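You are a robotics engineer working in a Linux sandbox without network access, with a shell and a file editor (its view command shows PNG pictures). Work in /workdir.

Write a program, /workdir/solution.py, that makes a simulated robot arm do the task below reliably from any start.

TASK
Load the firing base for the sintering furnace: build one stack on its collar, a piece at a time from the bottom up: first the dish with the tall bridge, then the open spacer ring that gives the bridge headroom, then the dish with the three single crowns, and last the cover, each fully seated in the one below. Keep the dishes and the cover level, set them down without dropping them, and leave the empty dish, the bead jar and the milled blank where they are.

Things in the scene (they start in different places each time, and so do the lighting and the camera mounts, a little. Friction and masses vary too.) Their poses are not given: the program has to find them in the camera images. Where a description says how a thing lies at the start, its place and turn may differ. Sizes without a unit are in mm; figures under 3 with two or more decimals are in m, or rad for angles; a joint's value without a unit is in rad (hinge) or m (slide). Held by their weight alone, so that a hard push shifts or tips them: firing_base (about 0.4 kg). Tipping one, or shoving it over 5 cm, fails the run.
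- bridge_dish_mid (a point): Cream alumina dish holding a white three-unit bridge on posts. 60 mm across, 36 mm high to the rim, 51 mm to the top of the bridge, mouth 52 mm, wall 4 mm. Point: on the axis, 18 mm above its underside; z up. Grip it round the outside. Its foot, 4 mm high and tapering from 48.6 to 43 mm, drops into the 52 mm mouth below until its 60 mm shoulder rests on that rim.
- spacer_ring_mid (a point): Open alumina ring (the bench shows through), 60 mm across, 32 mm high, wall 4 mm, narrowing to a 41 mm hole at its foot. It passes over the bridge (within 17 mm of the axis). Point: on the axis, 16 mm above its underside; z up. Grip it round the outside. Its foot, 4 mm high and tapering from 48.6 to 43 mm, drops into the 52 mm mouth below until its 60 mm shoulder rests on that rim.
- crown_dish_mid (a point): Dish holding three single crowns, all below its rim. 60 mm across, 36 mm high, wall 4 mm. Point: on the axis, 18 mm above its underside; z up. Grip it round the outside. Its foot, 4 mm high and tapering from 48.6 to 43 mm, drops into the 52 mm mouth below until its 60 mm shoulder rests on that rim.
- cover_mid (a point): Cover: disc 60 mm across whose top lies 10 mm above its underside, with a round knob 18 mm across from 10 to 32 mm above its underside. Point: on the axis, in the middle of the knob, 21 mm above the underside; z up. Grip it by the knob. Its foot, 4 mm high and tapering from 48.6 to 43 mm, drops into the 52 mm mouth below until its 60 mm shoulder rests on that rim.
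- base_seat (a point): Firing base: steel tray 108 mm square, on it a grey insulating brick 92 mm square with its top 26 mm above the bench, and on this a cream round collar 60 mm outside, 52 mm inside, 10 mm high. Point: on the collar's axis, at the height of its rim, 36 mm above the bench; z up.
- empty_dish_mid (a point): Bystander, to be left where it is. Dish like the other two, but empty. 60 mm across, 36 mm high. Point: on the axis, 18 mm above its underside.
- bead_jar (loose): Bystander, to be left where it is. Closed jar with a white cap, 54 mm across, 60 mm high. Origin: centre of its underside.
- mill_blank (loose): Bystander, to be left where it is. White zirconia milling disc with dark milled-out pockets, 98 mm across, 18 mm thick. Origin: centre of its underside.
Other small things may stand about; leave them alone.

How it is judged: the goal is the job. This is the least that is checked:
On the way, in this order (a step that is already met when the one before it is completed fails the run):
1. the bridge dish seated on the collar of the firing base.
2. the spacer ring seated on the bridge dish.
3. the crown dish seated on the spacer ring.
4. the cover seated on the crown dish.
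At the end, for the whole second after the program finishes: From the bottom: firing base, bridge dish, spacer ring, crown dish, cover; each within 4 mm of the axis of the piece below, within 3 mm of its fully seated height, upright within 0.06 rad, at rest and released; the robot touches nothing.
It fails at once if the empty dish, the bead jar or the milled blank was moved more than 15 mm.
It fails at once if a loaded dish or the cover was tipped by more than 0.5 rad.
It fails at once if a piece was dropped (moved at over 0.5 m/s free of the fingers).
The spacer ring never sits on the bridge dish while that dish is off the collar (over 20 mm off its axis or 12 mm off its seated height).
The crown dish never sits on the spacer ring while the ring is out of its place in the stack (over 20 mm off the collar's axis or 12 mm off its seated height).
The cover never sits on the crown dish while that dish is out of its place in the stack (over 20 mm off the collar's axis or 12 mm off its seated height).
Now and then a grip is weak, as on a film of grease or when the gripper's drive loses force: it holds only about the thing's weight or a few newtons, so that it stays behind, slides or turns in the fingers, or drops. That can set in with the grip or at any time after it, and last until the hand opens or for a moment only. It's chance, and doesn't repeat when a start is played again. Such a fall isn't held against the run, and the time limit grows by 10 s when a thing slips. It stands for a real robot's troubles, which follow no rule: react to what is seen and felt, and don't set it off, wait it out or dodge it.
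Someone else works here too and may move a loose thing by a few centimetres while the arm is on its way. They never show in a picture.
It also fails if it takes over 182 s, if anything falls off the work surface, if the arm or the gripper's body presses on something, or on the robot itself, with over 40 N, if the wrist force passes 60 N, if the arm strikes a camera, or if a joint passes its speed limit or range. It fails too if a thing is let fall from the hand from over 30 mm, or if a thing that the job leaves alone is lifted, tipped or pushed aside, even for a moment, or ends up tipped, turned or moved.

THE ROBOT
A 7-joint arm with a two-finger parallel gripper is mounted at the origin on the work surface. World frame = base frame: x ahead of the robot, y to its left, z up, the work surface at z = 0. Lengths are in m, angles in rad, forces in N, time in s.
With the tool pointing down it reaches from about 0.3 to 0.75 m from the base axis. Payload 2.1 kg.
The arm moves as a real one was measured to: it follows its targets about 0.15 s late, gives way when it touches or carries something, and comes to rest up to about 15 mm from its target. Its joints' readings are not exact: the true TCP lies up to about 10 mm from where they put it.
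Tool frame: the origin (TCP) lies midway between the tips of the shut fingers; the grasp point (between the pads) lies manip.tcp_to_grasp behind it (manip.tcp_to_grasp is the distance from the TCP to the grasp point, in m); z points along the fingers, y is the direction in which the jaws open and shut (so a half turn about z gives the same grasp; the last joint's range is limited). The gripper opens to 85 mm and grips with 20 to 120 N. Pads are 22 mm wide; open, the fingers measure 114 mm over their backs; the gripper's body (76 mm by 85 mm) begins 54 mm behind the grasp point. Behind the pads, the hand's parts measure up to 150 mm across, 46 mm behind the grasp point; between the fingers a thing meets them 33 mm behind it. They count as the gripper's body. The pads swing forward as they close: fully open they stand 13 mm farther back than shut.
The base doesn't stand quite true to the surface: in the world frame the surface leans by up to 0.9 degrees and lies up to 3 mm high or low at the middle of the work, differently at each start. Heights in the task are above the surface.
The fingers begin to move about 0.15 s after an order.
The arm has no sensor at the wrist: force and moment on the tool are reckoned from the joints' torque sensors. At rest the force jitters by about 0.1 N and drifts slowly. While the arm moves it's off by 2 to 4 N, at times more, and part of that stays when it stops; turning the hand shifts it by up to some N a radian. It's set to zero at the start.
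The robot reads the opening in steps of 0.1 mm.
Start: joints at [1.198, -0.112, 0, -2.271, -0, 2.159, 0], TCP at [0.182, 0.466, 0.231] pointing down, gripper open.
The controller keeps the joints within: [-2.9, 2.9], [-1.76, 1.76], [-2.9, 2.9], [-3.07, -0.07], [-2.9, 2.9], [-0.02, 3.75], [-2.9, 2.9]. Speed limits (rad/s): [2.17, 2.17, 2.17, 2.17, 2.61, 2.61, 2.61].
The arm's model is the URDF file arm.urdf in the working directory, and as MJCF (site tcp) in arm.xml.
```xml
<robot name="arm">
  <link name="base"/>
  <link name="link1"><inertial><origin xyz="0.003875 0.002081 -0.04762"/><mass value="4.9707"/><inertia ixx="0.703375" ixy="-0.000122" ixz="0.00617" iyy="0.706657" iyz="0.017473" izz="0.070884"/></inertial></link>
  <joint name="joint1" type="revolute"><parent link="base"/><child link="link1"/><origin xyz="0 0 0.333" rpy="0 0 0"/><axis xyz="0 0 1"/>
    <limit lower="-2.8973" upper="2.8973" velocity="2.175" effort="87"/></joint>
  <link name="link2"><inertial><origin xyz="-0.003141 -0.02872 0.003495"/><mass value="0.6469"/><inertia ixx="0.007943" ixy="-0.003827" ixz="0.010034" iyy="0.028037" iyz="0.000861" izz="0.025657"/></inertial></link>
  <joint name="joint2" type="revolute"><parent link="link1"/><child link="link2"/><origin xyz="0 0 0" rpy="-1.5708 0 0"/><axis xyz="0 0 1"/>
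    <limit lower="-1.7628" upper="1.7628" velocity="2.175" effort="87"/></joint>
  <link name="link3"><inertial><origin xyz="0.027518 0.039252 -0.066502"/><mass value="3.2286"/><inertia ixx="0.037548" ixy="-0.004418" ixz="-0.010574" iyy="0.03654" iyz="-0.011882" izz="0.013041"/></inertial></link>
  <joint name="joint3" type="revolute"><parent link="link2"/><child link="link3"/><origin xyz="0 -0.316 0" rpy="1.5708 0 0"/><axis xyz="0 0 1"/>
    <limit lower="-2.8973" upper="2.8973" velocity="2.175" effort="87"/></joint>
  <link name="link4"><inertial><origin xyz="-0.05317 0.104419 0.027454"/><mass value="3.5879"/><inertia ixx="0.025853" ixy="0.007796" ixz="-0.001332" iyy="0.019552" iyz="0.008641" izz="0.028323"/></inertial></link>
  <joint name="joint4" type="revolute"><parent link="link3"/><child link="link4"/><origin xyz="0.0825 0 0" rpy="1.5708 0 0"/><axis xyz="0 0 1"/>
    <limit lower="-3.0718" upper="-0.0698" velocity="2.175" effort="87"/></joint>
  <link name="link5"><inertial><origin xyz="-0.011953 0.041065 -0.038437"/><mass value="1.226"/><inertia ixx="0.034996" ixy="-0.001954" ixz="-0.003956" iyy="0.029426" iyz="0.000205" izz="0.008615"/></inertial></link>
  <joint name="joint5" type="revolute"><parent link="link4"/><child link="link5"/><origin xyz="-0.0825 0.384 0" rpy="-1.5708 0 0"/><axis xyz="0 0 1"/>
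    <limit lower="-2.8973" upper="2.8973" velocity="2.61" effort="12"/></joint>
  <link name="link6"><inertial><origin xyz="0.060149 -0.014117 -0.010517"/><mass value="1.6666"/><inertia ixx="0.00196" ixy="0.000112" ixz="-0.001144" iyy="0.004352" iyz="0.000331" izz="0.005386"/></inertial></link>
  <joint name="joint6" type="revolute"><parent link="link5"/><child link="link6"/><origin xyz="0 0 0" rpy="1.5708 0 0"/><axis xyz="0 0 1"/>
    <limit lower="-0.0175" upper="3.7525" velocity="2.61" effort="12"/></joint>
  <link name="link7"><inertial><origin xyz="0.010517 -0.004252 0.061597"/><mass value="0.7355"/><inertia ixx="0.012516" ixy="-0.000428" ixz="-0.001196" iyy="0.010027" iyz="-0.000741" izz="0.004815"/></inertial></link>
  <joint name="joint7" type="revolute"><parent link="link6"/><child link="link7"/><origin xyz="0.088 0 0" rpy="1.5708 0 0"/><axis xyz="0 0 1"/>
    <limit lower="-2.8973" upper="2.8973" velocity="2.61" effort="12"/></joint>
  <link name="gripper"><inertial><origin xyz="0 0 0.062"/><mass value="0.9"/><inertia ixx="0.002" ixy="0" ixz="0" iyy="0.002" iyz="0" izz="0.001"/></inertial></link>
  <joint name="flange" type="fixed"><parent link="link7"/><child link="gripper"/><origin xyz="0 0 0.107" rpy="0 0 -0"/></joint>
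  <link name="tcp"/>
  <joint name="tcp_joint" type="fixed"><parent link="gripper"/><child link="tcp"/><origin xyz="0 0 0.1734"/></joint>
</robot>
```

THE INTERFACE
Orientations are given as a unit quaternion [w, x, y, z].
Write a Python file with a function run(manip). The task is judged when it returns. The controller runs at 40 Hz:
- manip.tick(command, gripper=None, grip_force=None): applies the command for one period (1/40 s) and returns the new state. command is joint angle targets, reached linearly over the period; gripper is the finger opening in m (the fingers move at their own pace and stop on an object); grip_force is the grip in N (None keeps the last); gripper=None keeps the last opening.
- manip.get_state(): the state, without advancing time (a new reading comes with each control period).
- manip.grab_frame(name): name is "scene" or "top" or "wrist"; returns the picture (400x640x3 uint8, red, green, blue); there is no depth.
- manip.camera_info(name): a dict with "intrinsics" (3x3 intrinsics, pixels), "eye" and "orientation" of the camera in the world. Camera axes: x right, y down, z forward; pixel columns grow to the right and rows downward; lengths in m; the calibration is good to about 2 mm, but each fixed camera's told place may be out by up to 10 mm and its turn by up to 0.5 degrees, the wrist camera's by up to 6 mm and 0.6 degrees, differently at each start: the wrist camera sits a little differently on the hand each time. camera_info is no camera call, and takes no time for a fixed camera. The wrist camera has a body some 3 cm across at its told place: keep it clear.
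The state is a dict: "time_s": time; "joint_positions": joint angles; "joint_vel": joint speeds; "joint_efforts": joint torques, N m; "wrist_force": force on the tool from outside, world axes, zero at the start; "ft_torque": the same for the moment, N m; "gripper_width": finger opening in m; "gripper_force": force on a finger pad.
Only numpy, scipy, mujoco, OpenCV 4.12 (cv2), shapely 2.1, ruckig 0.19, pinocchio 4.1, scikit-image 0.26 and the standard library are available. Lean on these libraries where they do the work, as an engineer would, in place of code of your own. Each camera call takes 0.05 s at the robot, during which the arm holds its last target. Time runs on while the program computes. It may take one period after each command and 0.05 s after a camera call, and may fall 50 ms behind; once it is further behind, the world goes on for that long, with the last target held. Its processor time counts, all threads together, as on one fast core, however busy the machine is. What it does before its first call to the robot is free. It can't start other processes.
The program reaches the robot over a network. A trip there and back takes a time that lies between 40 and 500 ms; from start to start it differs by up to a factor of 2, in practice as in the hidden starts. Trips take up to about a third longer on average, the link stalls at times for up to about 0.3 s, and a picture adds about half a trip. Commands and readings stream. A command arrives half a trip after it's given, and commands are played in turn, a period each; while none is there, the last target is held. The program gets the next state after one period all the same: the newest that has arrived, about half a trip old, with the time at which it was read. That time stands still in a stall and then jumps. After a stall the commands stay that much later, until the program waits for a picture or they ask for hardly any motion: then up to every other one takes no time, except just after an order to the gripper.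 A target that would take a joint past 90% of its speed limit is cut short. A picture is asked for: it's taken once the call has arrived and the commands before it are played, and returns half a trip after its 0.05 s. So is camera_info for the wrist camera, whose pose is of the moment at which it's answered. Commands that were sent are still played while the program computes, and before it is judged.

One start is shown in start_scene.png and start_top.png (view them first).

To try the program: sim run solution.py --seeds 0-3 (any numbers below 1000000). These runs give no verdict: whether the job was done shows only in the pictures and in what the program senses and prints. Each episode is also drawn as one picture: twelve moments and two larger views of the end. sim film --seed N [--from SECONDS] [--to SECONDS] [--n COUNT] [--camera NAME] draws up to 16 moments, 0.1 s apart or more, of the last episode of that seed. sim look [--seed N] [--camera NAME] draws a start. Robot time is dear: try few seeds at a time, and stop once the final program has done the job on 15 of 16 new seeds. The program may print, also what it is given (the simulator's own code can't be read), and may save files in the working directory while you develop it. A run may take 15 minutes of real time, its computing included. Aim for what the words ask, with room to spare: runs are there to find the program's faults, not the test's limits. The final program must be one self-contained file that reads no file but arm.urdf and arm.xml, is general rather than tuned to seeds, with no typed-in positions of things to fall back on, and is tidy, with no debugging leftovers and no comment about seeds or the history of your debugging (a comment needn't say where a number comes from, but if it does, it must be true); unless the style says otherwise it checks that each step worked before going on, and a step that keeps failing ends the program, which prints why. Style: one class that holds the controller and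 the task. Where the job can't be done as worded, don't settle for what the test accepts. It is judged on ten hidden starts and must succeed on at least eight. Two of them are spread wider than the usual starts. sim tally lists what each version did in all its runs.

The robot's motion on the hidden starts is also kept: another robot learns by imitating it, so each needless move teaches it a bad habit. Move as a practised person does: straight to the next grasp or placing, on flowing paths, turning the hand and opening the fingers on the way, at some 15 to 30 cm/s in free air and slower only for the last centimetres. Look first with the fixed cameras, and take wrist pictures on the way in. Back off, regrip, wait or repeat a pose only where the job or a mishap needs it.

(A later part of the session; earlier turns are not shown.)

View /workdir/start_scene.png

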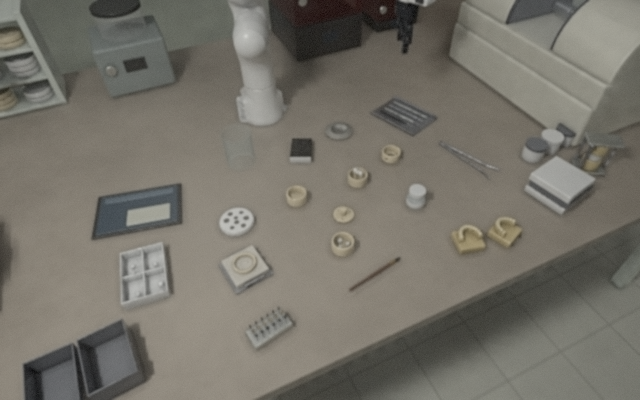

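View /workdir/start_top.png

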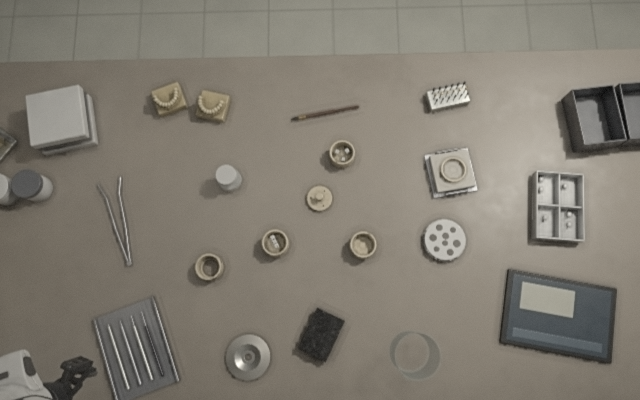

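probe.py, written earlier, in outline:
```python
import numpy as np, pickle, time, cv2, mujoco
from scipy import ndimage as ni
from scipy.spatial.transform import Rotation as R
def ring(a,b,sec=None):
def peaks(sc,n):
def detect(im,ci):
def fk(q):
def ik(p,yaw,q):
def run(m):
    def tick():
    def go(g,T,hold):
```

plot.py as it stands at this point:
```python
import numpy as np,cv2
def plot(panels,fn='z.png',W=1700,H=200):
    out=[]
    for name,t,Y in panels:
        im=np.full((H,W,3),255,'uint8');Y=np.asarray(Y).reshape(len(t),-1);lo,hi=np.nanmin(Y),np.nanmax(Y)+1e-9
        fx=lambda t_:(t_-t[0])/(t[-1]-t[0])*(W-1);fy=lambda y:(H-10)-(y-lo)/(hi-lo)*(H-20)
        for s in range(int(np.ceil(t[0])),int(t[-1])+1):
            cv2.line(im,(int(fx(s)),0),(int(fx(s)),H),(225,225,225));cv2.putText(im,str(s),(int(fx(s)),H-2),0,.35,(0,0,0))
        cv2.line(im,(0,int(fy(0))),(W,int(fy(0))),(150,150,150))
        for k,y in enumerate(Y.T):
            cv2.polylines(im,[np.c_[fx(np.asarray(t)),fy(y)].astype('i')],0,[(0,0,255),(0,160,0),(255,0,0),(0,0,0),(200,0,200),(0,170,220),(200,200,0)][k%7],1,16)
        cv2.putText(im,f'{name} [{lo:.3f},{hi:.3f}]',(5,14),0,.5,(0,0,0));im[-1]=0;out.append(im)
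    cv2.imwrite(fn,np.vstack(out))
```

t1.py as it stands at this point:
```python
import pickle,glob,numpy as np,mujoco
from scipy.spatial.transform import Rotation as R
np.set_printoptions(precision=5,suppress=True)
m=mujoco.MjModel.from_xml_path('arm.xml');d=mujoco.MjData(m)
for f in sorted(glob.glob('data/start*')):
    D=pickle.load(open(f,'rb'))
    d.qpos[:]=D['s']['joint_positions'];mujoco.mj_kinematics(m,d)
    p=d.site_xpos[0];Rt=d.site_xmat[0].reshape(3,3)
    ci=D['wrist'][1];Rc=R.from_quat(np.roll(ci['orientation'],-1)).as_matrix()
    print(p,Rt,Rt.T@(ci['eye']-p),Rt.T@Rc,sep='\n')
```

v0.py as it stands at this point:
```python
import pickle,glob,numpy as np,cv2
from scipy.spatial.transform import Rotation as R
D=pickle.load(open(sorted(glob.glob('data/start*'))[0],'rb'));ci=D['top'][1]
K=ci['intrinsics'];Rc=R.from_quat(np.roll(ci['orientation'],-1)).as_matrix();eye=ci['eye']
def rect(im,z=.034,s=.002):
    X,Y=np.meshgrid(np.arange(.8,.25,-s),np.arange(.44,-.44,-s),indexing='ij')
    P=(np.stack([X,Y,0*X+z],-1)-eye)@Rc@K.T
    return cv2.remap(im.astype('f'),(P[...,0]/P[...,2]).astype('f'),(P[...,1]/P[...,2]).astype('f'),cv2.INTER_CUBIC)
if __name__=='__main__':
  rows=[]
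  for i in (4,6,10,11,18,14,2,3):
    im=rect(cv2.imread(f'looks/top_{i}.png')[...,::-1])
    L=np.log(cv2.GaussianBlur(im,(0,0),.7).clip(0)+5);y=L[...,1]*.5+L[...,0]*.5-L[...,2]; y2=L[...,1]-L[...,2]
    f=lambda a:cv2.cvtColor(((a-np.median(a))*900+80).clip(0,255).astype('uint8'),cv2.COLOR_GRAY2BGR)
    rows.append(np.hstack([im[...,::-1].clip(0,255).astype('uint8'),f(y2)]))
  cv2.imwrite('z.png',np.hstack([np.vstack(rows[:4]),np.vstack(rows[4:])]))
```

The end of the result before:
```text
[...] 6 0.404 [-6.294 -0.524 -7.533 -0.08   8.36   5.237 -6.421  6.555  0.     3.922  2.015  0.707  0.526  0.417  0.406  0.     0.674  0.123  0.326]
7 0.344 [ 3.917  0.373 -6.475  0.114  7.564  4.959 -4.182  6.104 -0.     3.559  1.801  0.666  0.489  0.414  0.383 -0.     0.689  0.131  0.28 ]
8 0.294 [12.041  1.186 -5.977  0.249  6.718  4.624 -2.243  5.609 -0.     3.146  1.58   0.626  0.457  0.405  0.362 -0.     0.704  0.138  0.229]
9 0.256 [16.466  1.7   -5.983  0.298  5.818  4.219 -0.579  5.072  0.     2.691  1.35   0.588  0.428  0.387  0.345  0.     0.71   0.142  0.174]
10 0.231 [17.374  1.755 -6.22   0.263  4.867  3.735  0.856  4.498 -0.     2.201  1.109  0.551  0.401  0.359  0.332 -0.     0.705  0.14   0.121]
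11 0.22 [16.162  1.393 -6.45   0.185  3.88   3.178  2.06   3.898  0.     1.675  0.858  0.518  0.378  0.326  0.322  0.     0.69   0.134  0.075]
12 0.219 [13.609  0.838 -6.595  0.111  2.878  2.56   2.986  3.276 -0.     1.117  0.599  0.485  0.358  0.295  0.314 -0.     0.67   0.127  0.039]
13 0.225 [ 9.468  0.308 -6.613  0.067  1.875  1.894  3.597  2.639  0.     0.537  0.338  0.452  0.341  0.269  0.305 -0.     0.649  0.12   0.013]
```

```bash
cd /workdir; cat > t4.py <<'E'
from probe import *;from plot import plot;import glob,sys
from scipy.optimize import least_squares
np.set_printoptions(precision=3,suppress=True,linewidth=160)
f=sorted(glob.glob('data/arm*'))[int(sys.argv[1])]
D=pickle.load(open(f,'rb'));L=D['log'];t=np.array([s['time_s'] for _,s in L])
qc=np.array([q for q,_ in L]);qm=np.array([s['joint_positions'] for _,s in L])
sel=slice(0,950)
m=mujoco.MjModel.from_xml_path('arm.xml');m.opt.gravity[:]=0;m.opt.timestep=.005;m.opt.integrator=3;m.opt.noslip_iterations=0
m.dof_solimp[:,:2]=.999;m.dof_solref[:,0]=.01
Js=np.array([fk(q)[2] for q in qm])
def sim(x):
    dl=x[0];p=np.exp(x[1:]);Kq=p[:7];Dq=p[7:14];fr=p[14:21];Kx=np.repeat(p[21:23],3);Dx=np.repeat(p[23:25],3)
    m.dof_frictionloss[:]=fr;m.dof_damping[:]=Dq;d=mujoco.MjData(m);d.qpos[:]=qm[0];out=[];i=np.arange(len(t))
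    n=950;u=np.arange(n*5)/5;Q=np.array([np.interp(u-dl,i,qc[:,j]) for j in range(7)]).T
    for k in range(n):
        out.append(d.qpos.copy());J=Js[k];K=np.diag(Kq)+J.T*Kx@J;B=J.T*Dx@J
        for s in range(5):
            d.qfrc_applied[:]=K@(Q[k*5+s]-d.qpos)-B@d.qvel;mujoco.mj_step(m,d)
    return np.array(out)
x0=np.r_[7,np.log([40,30,50,25,35,25,10,4,6,5,5,3,2,1,.6,.6,.6,.5,.6,.6,.2,400,15,37,2])]
r=least_squares(lambda x:np.r_[(sim(x)-qm[sel]).ravel(),(x-x0)[1:]*.01],x0,diff_step=None,max_nfev=15,jac='2-point',loss='soft_l1',f_scale=.003)
print(np.std(sim(x0)-qm[sel],0)*1e3,np.std(sim(r.x)-qm[sel],0)*1e3);print(r.x[0],np.exp(r.x[1:]))
E
(python t4.py 0 >a0 & python t4.py 1 > a1; wait); cat a0 a1
```

```text
[10.826  9.142 12.978  9.207  1.14   7.396  4.27 ] [3.217 4.343 1.511 4.668 0.206 1.482 0.809]
6.903881878295459 [  52.789   70.028   51.344   23.608 2223.606   72.218    7.57     7.906   10.774   12.313    5.199    3.002    6.726    0.667    1.054    1.262    0.849
    0.933    0.656    2.007    0.157  570.95     3.898   15.702    0.537]
[21.519  6.492 15.191  7.421  0.016 10.274 15.037] [1.642 3.    1.54  3.355 0.039 1.618 2.059]
9.931040498433978 [ 75.909  47.656  69.973  97.905  34.357  76.607   9.313   9.468   8.108   8.319  16.543   3.      5.589   0.99    1.524   1.6     1.249   1.216   1.693
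   2.499   0.205 677.881   6.092  25.674   0.957]
WARNING: Nan, Inf or huge value in QACC at DOF 0. The simulation is unstable. Time = 0.6100.
```

```bash
cd /workdir; cat > t5.py <<'E'
from probe import *;from plot import plot;import glob,sys
f=sorted(glob.glob('data/arm*'))[0]
D=pickle.load(open(f,'rb'));L=D['log'][150:900];t=np.array([s['time_s'] for _,s in L])
qc=np.array([q for q,_ in L]);qm=np.array([s['joint_positions'] for _,s in L]);ef=np.array([s['joint_efforts'] for _,s in L])
g=[];Ke=[];qd=np.roll(qc,6,0)
for q,c in zip(qm,qd):
    Dd.qpos[:]=q;Dd.qvel[:]=0;mujoco.mj_forward(M,Dd);g.append(Dd.qfrc_bias.copy());J=fk(q)[2]
    Ke.append((np.diag([40,30,50,25,35,25,10])+J.T*[400,400,400,15,15,15]@J)@(c-q))
r=ef-g;Ke=np.array(Ke);v=np.array([s['joint_vel'] for _,s in L])
plot([(f'j{j+1}',t,np.c_[r[:,j],Ke[:,j],v[:,j]*20].clip(-2.5,2.5)) for j in range(7)],H=170)
E
python t5.py
```

View /workdir/z.png

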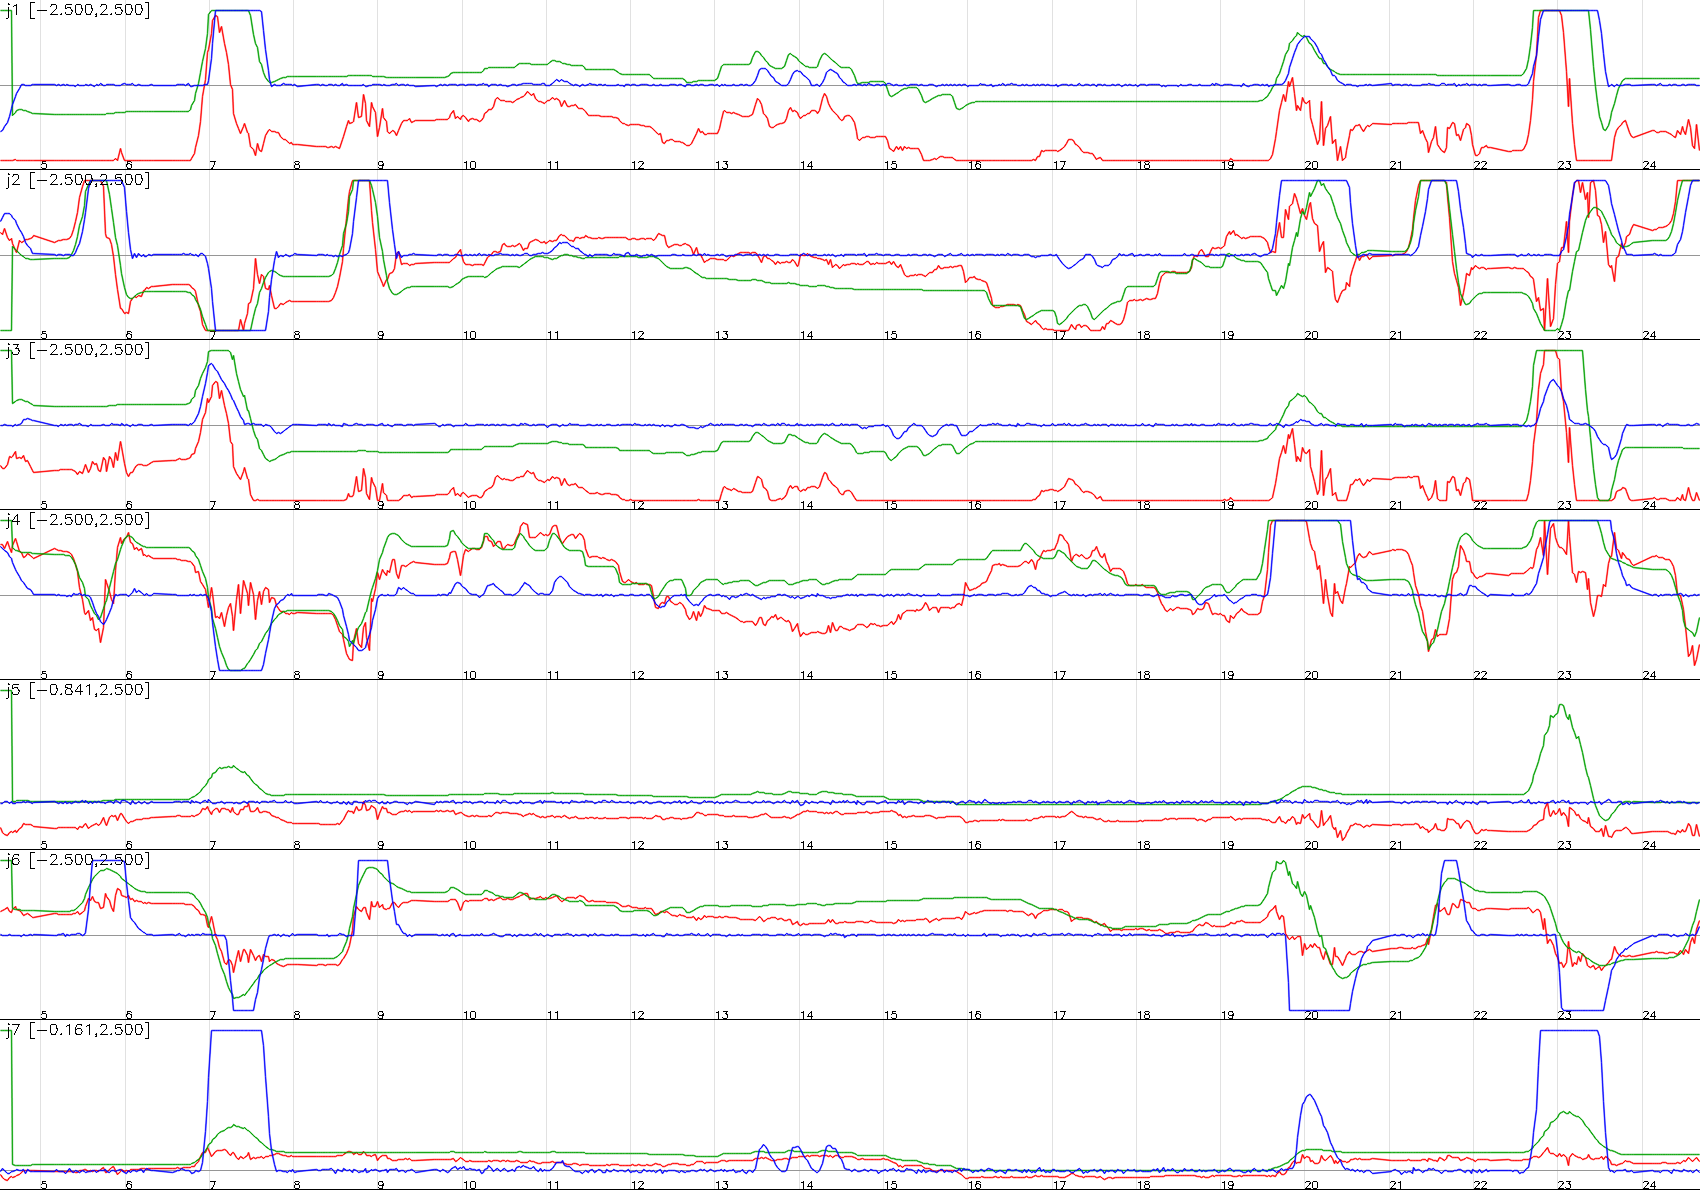

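```bash
cd /workdir; cat > t6.py <<'E'
from probe import *;from plot import plot;import glob,sys
np.set_printoptions(precision=2,suppress=True,linewidth=160)
for f in sorted(glob.glob('data/arm*')):
  D=pickle.load(open(f,'rb'));L=D['log'];t=np.array([s['time_s'] for _,s in L])
  qc=np.array([q for q,_ in L]);qm=np.array([s['joint_positions'] for _,s in L]);ef=np.array([s['joint_efforts'] for _,s in L]);v=np.array([s['joint_vel'] for _,s in L])
  W=np.array([np.r_[s['wrist_force'],s['ft_torque']] for _,s in L])
  A=[];b=[]
  for k in range(12,len(t)):
    if abs(v[k-2:k+1]).max()>.01 or abs(qc[k]-qc[k-11]).max()>1e-6: continue
    Dd.qpos[:]=qm[k];Dd.qvel[:]=0;mujoco.mj_forward(M,Dd);g=Dd.qfrc_bias.copy();J=fk(qm[k])[2];e=qc[k]-qm[k]
    A.append(np.c_[np.diag(e),J[:3].T@J[:3]@e,J[3:].T@J[3:]@e,np.eye(7),J[:3].T@W[k,:3],J[3:].T@W[k,3:]]);b.append(ef[k]-g)
  A=np.vstack(A);b=np.concatenate(b);x=np.linalg.lstsq(A,b,rcond=None)[0];print(len(b)/7,np.std(A@x-b),x)
E
python t6.py
```

```text
54.0 0.13416058784915771 [    44.97     58.93     46.73     43.   -13512.19     24.44     24.86    396.       -3.76     -0.06     -0.05     -0.04      0.07     -0.25      0.01
     -0.1      -0.91      0.22]
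27.0 0.15713910457443211 [    52.74     82.97     36.04     38.37 -29915.8      29.16     32.59    438.09    -10.56     -0.21     -0.32     -0.12     -0.03     -0.37      0.08
      0.04     -0.77     -0.92]
```

```bash
cd /workdir; cat > t7.py <<'E'
import pickle,glob,cv2,numpy as np
r=[]
for f in sorted(glob.glob('data/arm*')):
    D=pickle.load(open(f,'rb'));r+=[cv2.resize(D['pics'][i][0][170:305,250:385,::-1],None,fx=3,fy=3,interpolation=cv2.INTER_CUBIC) for i in range(2,13,2)]
cv2.imwrite('z.png',np.vstack([np.hstack(r[i:i+4]) for i in (0,4,8)]))
E
python t7.py
sed -i 's/p=np.exp(x\[1:\])/p=np.exp(x[1:26]);bias=x[26:]/; s/-B@d.qvel/-B@d.qvel+bias/; s/,400,15,37,2\])\]/,400,15,37,2]),np.zeros(7)]/; s/(x-x0)\[1:\]\*.01\]/(x-x0)[1:]*np.r_[[.2]*7,[.03]*7,[.01]*7,.2,.1,.05,.05,[.003]*7]]/; s/np.exp(r.x\[1:\]))/np.exp(r.x[1:26]),r.x[26:])/; s/,loss=.soft_l1.,f_scale=.003//; s/.6,.6,.6,.5,.6,.6,.2/1,1,1,1,1,.8,.3/' t4.py;  (python t4.py 0 >a0 & python t4.py 1 > a1; wait); cat a0 a1
```

View /workdir/z.png

```text
[ 9.538 12.124 13.065 13.147  0.232  5.087  4.82 ] [3.139 4.603 1.577 5.025 0.396 1.945 1.401]
5.785212801530024 [ 42.119  34.727  43.859  26.505  35.001  27.021  10.371   7.577   6.537  10.396   5.409   3.002   2.787   1.093   0.914   1.129   0.667   0.505   1.595
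   1.053   0.283 481.739  16.589  28.907   1.897] [ 0.109  0.896  0.072 -0.92   0.425 -0.48  -0.075]
[20.223  4.043 15.38   6.27   0.021  8.962 12.246] [1.881 2.531 1.38  3.105 0.039 2.286 1.392]
8.642474958292635 [ 41.017  32.14   47.091  27.618  35.     28.449  10.038   7.025   6.349   5.647   5.063   3.      3.372   1.404   0.921   1.189   0.822   0.423   1.106
   1.042   0.364 450.823  14.298  28.345   2.333] [-0.034  1.022  0.034 -0.961  0.111 -0.551  0.059]
```

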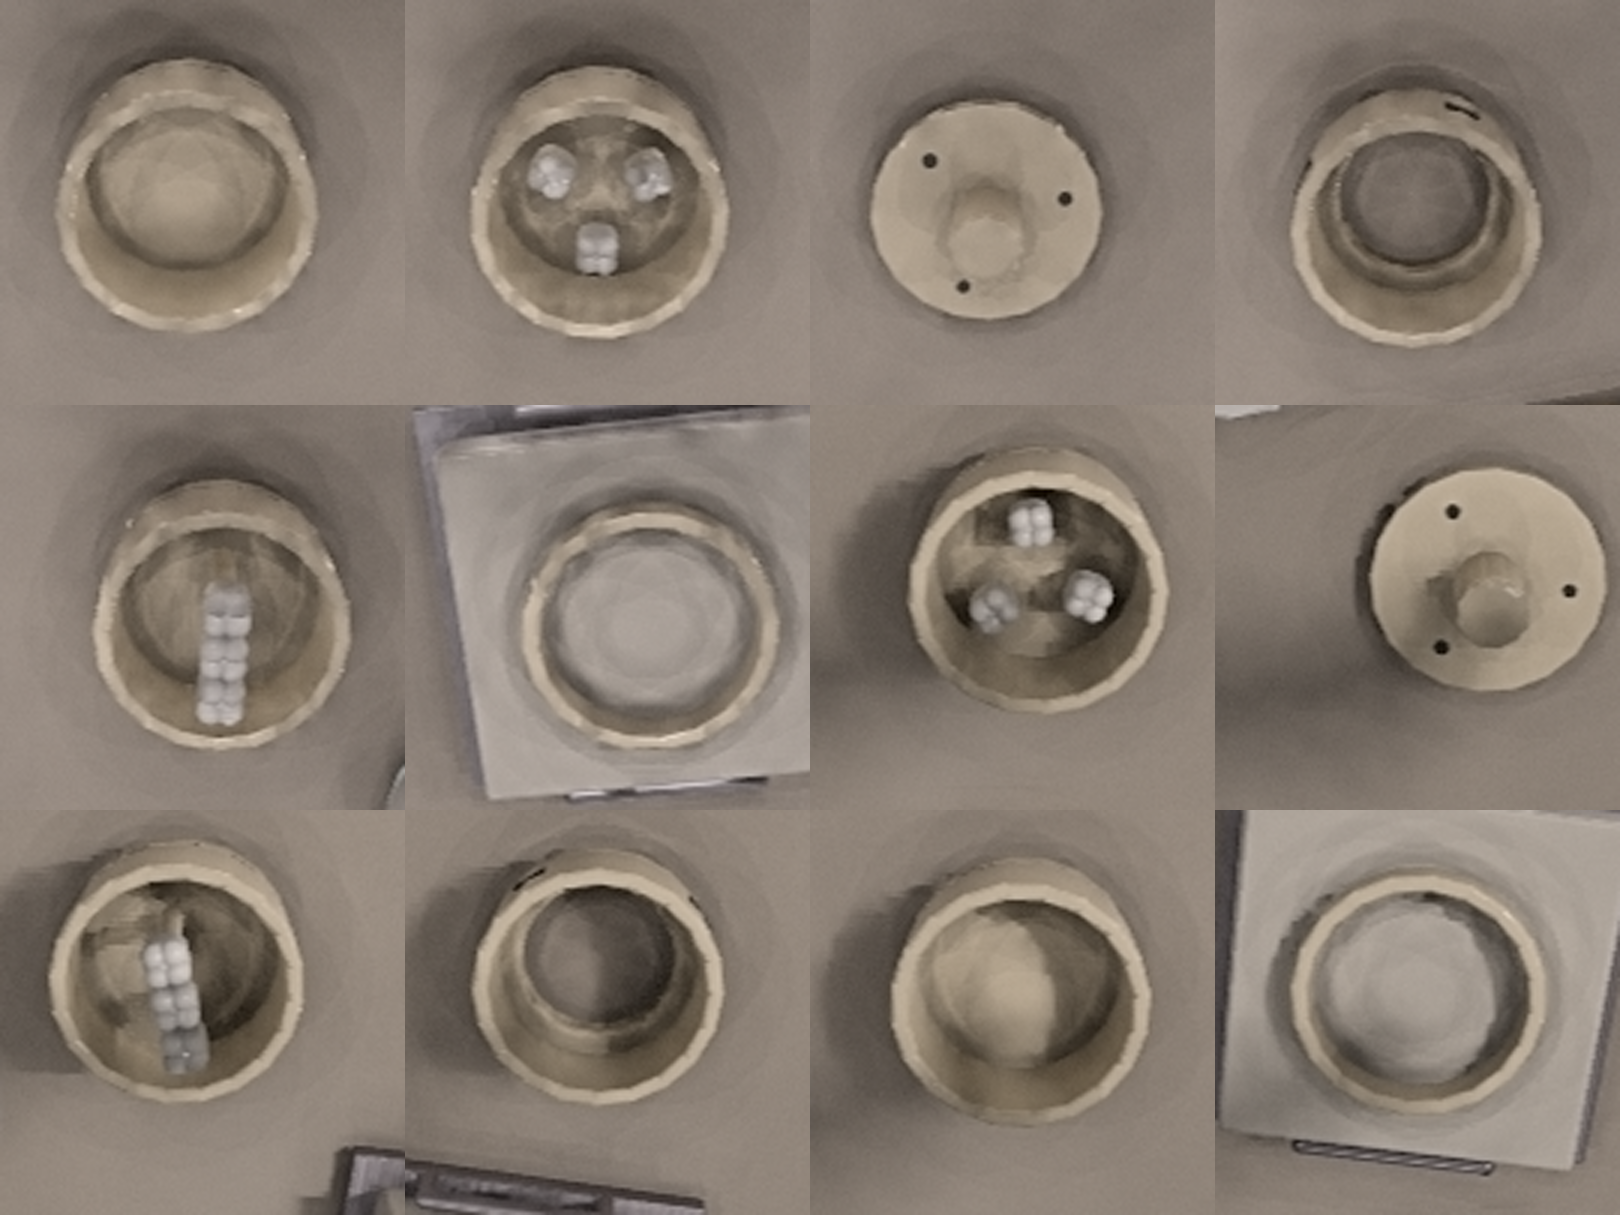

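```bash
cd /workdir; cat > solution.py <<'E'
"""Loads the firing base: bridge dish, spacer ring, crown dish and cover, in one stack.

The overhead camera finds and names the pieces. A wrist picture on the way in to each grasp
and each placing measures the rims relative to the fingers, and the seat is found by touch.
Positions are in the frame of the joint readings. A piece's position is the centre of its
rim (for the cover, of the top of its disc). Units: m, rad, s, N.
"""
from types import SimpleNamespace

import cv2
import mujoco
import numpy as np
from scipy import ndimage
from scipy.optimize import least_squares, linear_sum_assignment
from scipy.spatial.transform import Rotation

DT = 1 / 40
UP = np.array([0.0, 0.0, 1.0])

# Things: radius, height of the rim, overall height.
SIZES = {
    "bridge dish": (0.030, 0.036, 0.051),
    "spacer ring": (0.030, 0.032, 0.032),
    "crown dish": (0.030, 0.036, 0.036),
    "cover": (0.030, 0.010, 0.032),
    "empty dish": (0.030, 0.036, 0.036),
    "base": (0.070, 0.036, 0.036),
    "jar": (0.027, 0.060, 0.060),
    "blank": (0.049, 0.018, 0.018),
}
ORDER = ("bridge dish", "spacer ring", "crown dish", "cover")
OUTER, INNER, FOOT = 0.030, 0.026, 0.004

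# How the round pieces look from above: least yellowness inside, log brightness of the
# inside against the rim, roundness of the white content; each as (mean, spread).
LOOKS = {
    "bridge dish": ((-0.040, 0.010), (-0.45, 0.25), (0.40, 0.12)),
    "crown dish": ((-0.030, 0.010), (-0.45, 0.25), (0.85, 0.15)),
    "spacer ring": ((0.007, 0.010), (-0.60, 0.20), (0.85, 0.15)),
    "empty dish": ((0.045, 0.012), (-0.35, 0.20), (0.85, 0.15)),
    "cover": ((0.040, 0.012), (0.00, 0.06), (0.85, 0.15)),
}

# The arm's servo, fitted to recorded moves: springs and dampers in the joints and at the
# tool, dry friction, and the torque that its gravity compensation leaves over.
JOINT_SPRING = np.array([41.0, 33.0, 46.0, 27.0, 35.0, 27.0, 10.0])
JOINT_DAMPER = np.array([7.0, 6.4, 6.5, 5.2, 3.0, 2.9, 1.2])
TOOL_SPRING = np.repeat([450.0, 15.0], 3)
TOOL_DAMPER = np.repeat([29.0, 2.0], 3)
FRICTION = np.array([0.85, 1.05, 0.7, 0.5, 0.8, 0.95, 0.28])
SAG = np.array([0.0, 0.95, 0.0, -0.93, 0.0, -0.5, 0.0])

OPEN, GRIP_FORCE = 0.085, 45.0
PEAK_SPEED = 0.32
CRUISE = 0.085          # height of the lowest moving part in transit: clears the jar
ATTEMPTS = 4


class Mishap(Exception):
    """A step did not work."""


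class FurnaceLoader:
    def __init__(self):
        self.model = mujoco.MjModel.from_xml_path("arm.xml")
        self.data = mujoco.MjData(self.model)
        self.where = {}

    # ------------------------------------------------------------------ kinematics

    def forward(self, q):
        """TCP position, tool rotation and Jacobian."""
        self.data.qpos[:] = q
        mujoco.mj_kinematics(self.model, self.data)
        mujoco.mj_comPos(self.model, self.data)
        jac = np.zeros((6, 7))
        mujoco.mj_jacSite(self.model, self.data, jac[:3], jac[3:], 0)
        return self.data.site_xpos[0].copy(), self.data.site_xmat[0].reshape(3, 3).copy(), jac

    @staticmethod
    def down(yaw):
        """Rotation of the tool pointing straight down."""
        c, s = np.cos(yaw), np.sin(yaw)
        return np.array([[c, s, 0], [s, -c, 0], [0, 0, -1.0]])

    def inverse(self, pose, q):
        """Joint angles near q for a pose (x, y, z, yaw), with the third joint at zero."""
        for _ in range(2):
            position, rotation, jac = self.forward(q)
            turn = cv2.Rodrigues(self.down(pose[3]) @ rotation.T)[0].ravel()
            q = q + np.linalg.solve(np.vstack([jac, np.eye(7)[2]]),
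                                    np.r_[pose[:3] - position, turn, -q[2]])
        return q

    @staticmethod
    def setback(opening):
        """How far the fingertips stand behind the TCP; they swing on an arc."""
        return 0.0133 * (max(opening - 0.010, 0.0) / 0.075) ** 2

    # ------------------------------------------------------------------ image geometry

    @staticmethod
    def make_view(image, intrinsics, eye, rotation):
        rgb = image.astype(np.float32)
        grey = cv2.GaussianBlur(cv2.cvtColor(rgb, cv2.COLOR_RGB2GRAY), (0, 0), 0.6)
        return SimpleNamespace(rgb=rgb, grey=grey, intrinsics=intrinsics, eye=eye,
                               rotation=rotation, free=np.ones(grey.shape, np.float32))

    @staticmethod
    def project(view, points):
        rays = (points - view.eye) @ view.rotation @ view.intrinsics.T
        return rays[..., :2] / rays[..., 2:]

    @staticmethod
    def sample(image, pixels, border=cv2.BORDER_REPLICATE):
        return cv2.remap(image, pixels.astype(np.float32), None, cv2.INTER_LINEAR,
                         borderMode=border)

    @staticmethod
    def grid(centre, half_x, half_y, step):
        """Points of a level rectangle; x runs down the rows, y along the columns."""
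        nx, ny = round(half_x / step), round(half_y / step)
        x, y = np.mgrid[-nx:nx + 1, -ny:ny + 1] * step
        return np.dstack([x, y, 0 * x]) + centre

    def colours(self, view, points):
        """Log brightness, and yellowness over that of the bench; shade hardly alters the latter."""
        log = np.log(self.sample(view.rgb, self.project(view, points)) + 5)
        bench = np.log(view.rgb[60:260:4, 120:520:4] + 5)
        return log[..., 1], log[..., 1] - log[..., 2] - np.median(bench[..., 1] - bench[..., 2])

    @staticmethod
    def peaks(score, points, apart, count):
        """The highest local maxima of a score map, as (score, point)."""
        cells = np.argwhere((score == ndimage.maximum_filter(score, apart)) & (score > 0))
        found = [(score[tuple(cell)], points[tuple(cell)].copy()) for cell in cells]
        return sorted(found, key=lambda peak: -peak[0])[:count]

    def fit_edges(self, view, outline, start, spread, reaches):
        """Fits a model's edges to a picture.

        outline(x) gives points on the edges, and the same points nudged to the darker side.
        Returns x and, for each point, whether it lies on an edge (nan where it is hidden).
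        """
        x = start
        for reach in reaches:
            pixels, nudged = (self.project(view, p) for p in outline(x))
            along = np.gradient(pixels, axis=0)
            normal = np.c_[along[:, 1], -along[:, 0]]
            normal *= np.sign(np.sum(normal * (nudged - pixels), 1))[:, None]
            normal /= np.linalg.norm(normal, axis=1)[:, None] + 1e-12
            steps = np.arange(-reach, reach + 0.01, 0.2)
            lines = pixels[:, None] + steps[:, None] * normal[:, None]
            fall = (self.sample(view.grey, lines - 0.7 * normal[:, None])
                    - self.sample(view.grey, lines + 0.7 * normal[:, None]))
            best = fall.argmax(1)
            edges = pixels + steps[best, None] * normal
            seen = self.sample(view.free, lines, cv2.BORDER_CONSTANT).min(1) > 0.99
            weight = np.clip(fall.max(1) / 12, 0, 1) * seen * (abs(steps[best]) < reach - 0.1)

            def misses(x):
                return np.sum((self.project(view, outline(x)[0]) - edges) * normal, 1)

            x = least_squares(lambda x: np.r_[weight * misses(x), (x - start) / spread], x,
                              x_scale=spread, loss="cauchy", f_scale=0.6, max_nfev=8).x
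        return x, np.where(seen, (weight > 0.3) & (abs(misses(x)) < 1), np.nan)

    # ------------------------------------------------------------------ finding things

    @staticmethod
    def band(inner, outer, step, heading=None):
        """Averaging kernel over an annulus, or over an eighth of it."""
        n = round(0.052 / step)
        x, y = np.mgrid[-n:n + 1, -n:n + 1]
        r = np.hypot(x, y)
        kernel = np.clip(r - inner / step + 0.5, 0, 1) * np.clip(outer / step - r + 0.5, 0, 1)
        if heading is not None:
            kernel *= np.cos(np.arctan2(y, x) - heading) > np.cos(np.pi / 8)
        return (kernel / kernel.sum()).astype(np.float32)

    def features(self, view, centre):
        """The three measures listed in LOOKS, for a round piece."""
        points = self.grid(centre, 0.032, 0.032, 0.001)
        offsets = (points - centre)[..., :2]
        r = np.linalg.norm(offsets, axis=2)
        bright, yellow = self.colours(view, points)
        yellow = cv2.GaussianBlur(yellow, (0, 0), 1.5)
        white = np.clip(-0.005 - yellow, 0, None) * (r < 0.026)
        roundness = 0.85
        if white.sum() > 0.3:
            moments = np.linalg.eigvalsh(np.cov(offsets.reshape(-1, 2).T, aweights=white.ravel()))
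            roundness = np.sqrt(moments[0] / moments[1])
        inside = np.percentile(bright[(r > 0.015) & (r < 0.024)], 40)
        return np.array([yellow[r < 0.020].min(),
                         inside - bright[(r > 0.025) & (r < 0.029)].mean(), roundness])

    @staticmethod
    def unlikeness(features, name):
        mean, spread = np.array(LOOKS[name]).T
        return np.sum(((features - mean) / spread) ** 2)

    def survey(self, view, names):
        """Positions of the base, the jar, the blank and the named pieces, seen from overhead."""
        step = 0.002
        points = self.grid([0.53, 0.0, 0.034], 0.31, 0.48, step)
        bright, yellow = self.colours(view, points)
        bench = cv2.resize(ndimage.median_filter(bright[::8, ::8], 15), bright.shape[::-1])
        reach = np.linalg.norm(points[..., :2], axis=2)
        usable = np.zeros(bright.shape)
        usable[20:-20, 20:-20] = 1
        usable *= (reach > 0.28) & (reach < 0.80)

        def eighths(image, inner, outer):
            return np.array([cv2.filter2D(image, -1, self.band(inner, outer, step, heading))
                             for heading in np.arange(8) * np.pi / 4])

        def weakest(maps, count):
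            return np.sort(maps, 0)[:count].mean(0).clip(0)

        def best(score, count=1):
            return self.peaks(np.sqrt(score) * usable, points, 25, count)

        def strike(point, radius):
            usable[np.linalg.norm((points - point)[..., :2], axis=2) < radius] = 0

        tint, halo = eighths(yellow, 0.021, 0.031), eighths(yellow, 0.038, 0.045)
        lit = eighths(bright - bench, 0.036, 0.043)
        found = {}
        core = eighths(yellow, 0.0, 0.020)
        for name, score in (
                ("base", weakest(tint - halo, 4) * weakest(lit, 1) * (halo.max(0) < 0.015)),
                ("blank", weakest(-halo, 2) * weakest(lit, 2)),
                ("jar", weakest(-core, 2) * weakest(eighths(bright - bench, 0.0, 0.020), 2)
                 * weakest(halo - core, 3))):
            for _, point in best(score):
                found[name] = point
                strike(point, SIZES[name][0] + 0.015)

        rim = eighths(bright, 0.025, 0.029)
        edge = weakest(rim - eighths(bright, 0.031, 0.035), 6)
        rounds = best(weakest(tint - halo.clip(0), 4) * edge, len(LOOKS) + 3)
        cost = [[self.unlikeness(self.features(view, point), name) + 400 * max(0.09 - score, 0)
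                 for score, point in rounds] for name in names]
        self.dbg = rounds, cost
        for row, column in zip(*linear_sum_assignment(cost)):
            if cost[row][column] < 35:
                found[names[row]] = rounds[column][1]
        return {name: view.eye + (point - view.eye) * (view.eye[2] - SIZES[name][1])
                / (view.eye[2] - point[2]) for name, point in found.items()}

    def rim_candidates(self, view, near, radius, solid):
        """Places within a radius where a wrist picture shows a rim or a solid disc."""
        step = 0.001
        x, y = np.mgrid[-33:34, -33:34] * step
        r = np.hypot(x, y) + 1e-9
        profile = -np.exp(-((r - OUTER) / step) ** 2)
        if not solid:
            profile += np.exp(-((r - INNER) / step) ** 2)
        profile /= abs(profile).sum() * r
        scores, planes = [], []
        for lift in (-0.010, 0.0, 0.010):
            points = self.grid(near + lift * UP, radius + 0.033, radius + 0.033, step)
            pixels = self.project(view, points)
            slope = np.array(np.gradient(self.sample(view.grey, pixels)))
            slope *= self.sample(view.free, pixels, cv2.BORDER_CONSTANT)
            slope /= np.hypot(*slope) + 4
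            scores.append(sum(cv2.filter2D(s, -1, profile * axis) for s, axis in zip(slope, (x, y))))
            planes.append(points)
        points[..., 2] = near[2] + 0.010 * (np.argmax(scores, 0) - 1)
        inside = np.linalg.norm((points - near)[..., :2], axis=2) < radius
        return self.peaks(np.max(scores, 0) * inside, points, 41, 4)

    def fit_rim(self, view, centre, solid, height_spread=0.02, tilt_spread=1e-4, axes=np.eye(3)):
        """Centre and axis of a rim, and the share of its visible edges that the fit explains."""
        angles = np.linspace(0, 2 * np.pi, 80, endpoint=False)
        ring = np.c_[np.cos(angles), np.sin(angles), 0 * angles]
        edges = [(OUTER, 1e-4)] if solid else [(OUTER, 1e-4), (INNER, -1e-4)]
        shape = np.array([np.vstack([ring * (radius + side * nudge) for radius, nudge in edges])
                          for side in (0, 1)])

        def turned(x):
            return cv2.Rodrigues(np.r_[x[3:], 0.0])[0] @ axes

        x, hits = self.fit_edges(view, lambda x: x[:3] + shape @ turned(x).T, np.r_[centre, 0, 0],
                                 np.array([0.02, 0.02, height_spread, tilt_spread, tilt_spread]),
                                 (4, 2.5, 2))
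        return x[:3], turned(x)[:, 2], np.nansum(hits) / max(np.isfinite(hits).sum(), 30)

    def calibrate_wrist(self, image, opening):
        """Corrects the wrist camera's place on the hand from the outline of the open pads."""
        view = self.make_view(image, self.wrist_intrinsics, self.mount_eye, self.mount_rotation)
        tip, half = -self.setback(opening), 0.011
        u = np.linspace(0.12, 0.88, 16)[:, None]
        points, nudged = [], []
        for side in (-1, 1):
            y = side * opening / 2
            near, far = np.array([-half, y, tip]), np.array([half, y, tip])
            for a, b, inward in ((near, far, [0, 0, -1]),
                                 (far, far - 0.028 * UP, [-1, 0, 0]),
                                 (near, near + [0, side * 0.006, 0], [0, 0, -1])):
                points.append(a + u * (b - a))
                nudged.append(points[-1] + 1e-4 * np.array(inward))
        shape = np.array([np.vstack(points), np.vstack(nudged)])
        shift, hits = self.fit_edges(view, lambda x: shape - x, np.zeros(3), np.full(3, 0.01),
                                     (16, 8, 3, 2))
        self.dbg = shift, np.nanmean(hits), self.project(view, shape[0] - shift)
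        if np.nanmean(hits) > 0.5:
            self.mount_eye = self.mount_eye + shift
E
cat > t8.py <<'E'
from solution import *
import pickle,glob,time
np.set_printoptions(precision=3,suppress=True,linewidth=160)
Q=lambda ci:Rotation.from_quat(np.roll(ci['orientation'],-1)).as_matrix()
L=FurnaceLoader();tiles=[]
ci=pickle.load(open(sorted(glob.glob('data/start*'))[0],'rb'))['top'][1]
FE={n:[] for n in LOOKS};rows=[]
for i in range(48):
    v=L.make_view(cv2.imread(f'looks/top_{i}.png')[...,::-1],ci['intrinsics'],ci['eye'],Q(ci))
    t=time.process_time();f=L.survey(v,list(LOOKS));t=time.process_time()-t
    r,c=L.dbg;print(i,len(f),np.array([a for a,_ in r]),np.min(c,1).round(0),np.sort(c,1)[:,1].round(0))
    for n in LOOKS:
        if n in f: FE[n].append(L.features(v,f[n]))
    rows.append(np.hstack([L.sample(v.rgb,L.project(v,L.grid(f.get(n,np.zeros(3)),.05,.05,.0018)))[...,::-1] for n in SIZES]))
print(t)
for n,a in FE.items():print(n,np.mean(a,0),np.std(a,0),np.min(a,0),np.max(a,0))
cv2.imwrite('z.png',np.hstack([np.vstack(rows[i:i+16]) for i in (0,16,32)]))
E
OMP_NUM_THREADS=1 python t8.py
```

View /workdir/z.png

```text
0 8 [0.11  0.074 0.074 0.059 0.051 0.002 0.002 0.001] [16. 14.  7.  3.  0.] [22. 24. 19.  7. 30.]
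1 8 [0.1   0.089 0.081 0.076 0.075 0.003 0.003 0.002] [ 1. 12.  5.  3.  0.] [ 9. 14. 17.  7. 22.]
2 8 [0.091 0.086 0.085 0.076 0.07  0.004 0.004 0.003] [7. 3. 8. 1. 3.] [ 9. 20. 16.  7. 33.]
3 8 [0.111 0.069 0.068 0.059 0.047 0.003 0.003 0.002] [13.  9. 18.  3.  0.] [16. 25. 19. 10. 45.]
4 8 [0.101 0.093 0.092 0.077 0.073 0.004 0.003 0.002] [ 5. 19.  8.  1.  0.] [ 6. 21. 18.  4. 11.]
5 8 [0.101 0.094 0.092 0.086 0.08  0.001 0.001 0.001] [2. 5. 0. 4. 0.] [ 3. 14. 15.  4. 48.]
6 8 [0.097 0.085 0.084 0.084 0.074 0.001 0.001 0.   ] [ 4. 11.  3.  3.  0.] [14. 18. 18.  3. 24.]
7 8 [0.098 0.083 0.074 0.073 0.056 0.004 0.002 0.002] [6. 6. 7. 4. 0.] [ 8. 22. 20. 15. 46.]
8 8 [0.112 0.085 0.079 0.071 0.069 0.003 0.002 0.002] [5. 8. 9. 2. 0.] [21. 19. 16.  3. 45.]
9 8 [0.096 0.089 0.085 0.076 0.07  0.001 0.001 0.001] [ 3. 14.  6.  1.  0.] [ 9. 18. 13.  4. 41.]
10 8 [0.106 0.096 0.089 0.079 0.074 0.002 0.002 0.001] [1. 5. 0. 3. 0.] [20. 13. 17.  8. 14.]
11 8 [0.09  0.079 0.079 0.075 0.064 0.003 0.003 0.002] [ 6.  5. 11.  4.  1.] [14. 20. 18.  6. 31.]
12 8 [0.098 0.084 0.068 0.068 0.064 0.003 0.002 0.002] [ 9. 15. 10.  3.  0.] [10. 23. 18.  4. 43.]
13 8 [0.099 0.086 0.077 0.073 0.07  0.003 0.002 0.001] [2. 8. 5. 3. 0.] [18. 16. 18.  8. 38.]
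14 8 [0.101 0.087 0.068 0.067 0.029 0.004 0.004 0.003] [10. 18.  9.  1.  0.] [25. 24. 19.  3. 46.]
15 8 [0.092 0.071 0.069 0.066 0.057 0.003 0.003 0.003] [ 8. 19.  9.  3.  0.] [11. 23. 18. 15. 44.]
16 8 [0.101 0.092 0.09  0.085 0.079 0.002 0.002 0.002] [ 1. 10.  5.  0.  0.] [ 3. 12. 19.  3. 33.]
17 8 [0.098 0.08  0.079 0.074 0.066 0.003 0.002 0.002] [5. 7. 5. 4. 0.] [18. 18. 17.  9. 39.]
18 8 [0.105 0.084 0.081 0.068 0.062 0.003 0.002 0.002] [ 6. 18. 11.  3.  0.] [13. 27. 18.  4. 16.]
19 8 [0.088 0.082 0.079 0.071 0.067 0.003 0.002 0.001] [ 2.  3. 10.  4. 10.] [18. 16. 18. 14. 31.]
20 8 [0.09  0.086 0.085 0.077 0.074 0.002 0.002 0.002] [7. 5. 0. 6. 2.] [ 7. 12. 16.  6. 39.]
21 8 [0.107 0.067 0.063 0.058 0.028 0.006 0.003 0.003] [12. 23. 10.  3.  0.] [36. 26. 20. 13. 45.]
22 8 [0.107 0.086 0.075 0.053 0.04  0.004 0.003 0.003] [ 7. 15.  2.  3.  0.] [27. 20. 22. 11. 46.]
23 8 [0.088 0.088 0.087 0.065 0.061 0.004 0.004 0.003] [ 2.  1. 11.  5.  1.] [12. 15. 15. 11. 48.]
24 8 [0.114 0.086 0.077 0.077 0.074 0.003 0.003 0.002] [ 7. 10.  5.  2.  0.] [ 7. 17. 21.  3. 29.]
25 8 [0.095 0.069 0.066 0.062 0.06  0.003 0.002 0.002] [13. 26.  9.  4.  0.] [14. 27. 19. 12. 46.]
26 8 [0.103 0.095 0.093 0.086 0.084 0.004 0.002 0.002] [ 1. 15.  3.  1.  0.] [13. 18. 18.  3. 11.]
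27 8 [0.096 0.084 0.072 0.069 0.053 0.006 0.004 0.004] [ 4. 16. 15.  5.  1.] [ 9. 23. 16.  8. 45.]
28 8 [0.101 0.093 0.078 0.067 0.066 0.002 0.002 0.002] [ 2.  9. 10.  4.  0.] [25. 16. 20.  5. 45.]
29 8 [0.095 0.09  0.075 0.067 0.064 0.004 0.003 0.002] [ 1.  6. 12.  3.  0.] [16. 15. 17. 10. 45.]
30 8 [0.096 0.088 0.085 0.048 0.048 0.002 0.002 0.002] [ 2. 15. 13.  1.  0.] [17. 21. 18.  4. 47.]
31 8 [0.1   0.092 0.09  0.087 0.077 0.004 0.002 0.002] [1. 3. 6. 1. 0.] [ 6. 14. 18.  4. 16.]
32 8 [0.105 0.089 0.07  0.053 0.053 0.003 0.003 0.002] [ 3.  4. 17.  3.  0.] [16. 20. 18.  9. 47.]
33 8 [0.099 0.083 0.075 0.074 0.055 0.003 0.002 0.001] [ 7. 12. 16.  3.  0.] [ 8. 20. 18.  3. 13.]
34 8 [0.091 0.086 0.081 0.073 0.071 0.003 0.003 0.002] [2. 4. 7. 4. 0.] [19. 16. 15.  8. 47.]
35 8 [0.097 0.073 0.07  0.069 0.05  0.006 0.001 0.001] [ 8. 21.  9.  4.  1.] [19. 23. 14.  9. 16.]
36 8 [0.098 0.085 0.071 0.065 0.062 0.005 0.004 0.004] [11. 16.  8.  2.  0.] [12. 20. 17.  3. 44.]
37 8 [0.103 0.091 0.088 0.084 0.062 0.006 0.003 0.002] [ 1. 12.  3.  1.  0.] [18. 15. 16.  4. 32.]
38 8 [0.094 0.082 0.062 0.054 0.052 0.004 0.003 0.003] [15. 13. 15.  3.  0.] [16. 26. 19.  4. 45.]
39 8 [0.109 0.086 0.074 0.072 0.04  0.005 0.003 0.003] [ 2. 15.  7.  3.  0.] [31. 16. 16.  8. 46.]
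40 8 [0.103 0.086 0.083 0.083 0.077 0.002 0.002 0.001] [4. 6. 3. 2. 0.] [15. 14. 17.  4. 28.]
41 8 [0.093 0.053 0.053 0.05  0.032 0.003 0.002 0.002] [16. 22. 16.  4.  0.] [30. 24. 16. 17. 46.]
42 8 [0.099 0.082 0.077 0.068 0.063 0.004 0.003 0.003] [ 7. 12.  4.  3.  0.] [11. 23. 19.  9. 48.]
43 8 [0.105 0.079 0.069 0.066 0.065 0.001 0.001 0.001] [11. 11.  5.  3.  0.] [14. 17. 16. 10. 35.]
44 8 [0.116 0.081 0.08  0.043 0.037 0.003 0.003 0.003] [ 4.  4. 20.  3.  0.] [13. 17. 21. 23. 45.]
45 8 [0.11  0.093 0.086 0.081 0.069 0.001 0.    0.   ] [9. 5. 2. 1. 0.] [14. 16. 15.  3.  4.]
46 8 [0.089 0.084 0.071 0.069 0.063 0.003 0.002 0.001] [ 9. 11.  1.  7.  3.] [30. 15. 18.  9. 29.]
47 8 [0.105 0.074 0.064 0.059 0.028 0.003 0.002 0.002] [ 7. 16. 19.  3.  0.] [12. 21. 27. 13. 45.]
0.6262568610000017
bridge dish [-0.039 -0.454  0.293] [0.005 0.088 0.043] [-0.05  -0.657  0.111] [-0.018 -0.268  0.352]
crown dish [-0.032 -0.455  0.61 ] [0.005 0.084 0.184] [-0.043 -0.621  0.165] [-0.022 -0.238  0.886]
spacer ring [ 0.006 -0.54   0.85 ] [0.006 0.087 0.   ] [-0.009 -0.696  0.85 ] [ 0.02  -0.345  0.85 ]
empty dish [ 0.045 -0.36   0.85 ] [0.006 0.11  0.   ] [ 0.028 -0.567  0.85 ] [ 0.054 -0.12   0.85 ]
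cover [ 0.037 -0.019  0.85 ] [0.004 0.014 0.   ] [ 0.024 -0.044  0.85 ] [0.046 0.016 0.85 ]
[ WARN:0@30.516] global loadsave.cpp:1063 imwrite_ Unsupported depth image for selected encoder is fallbacked to CV_8U.
```

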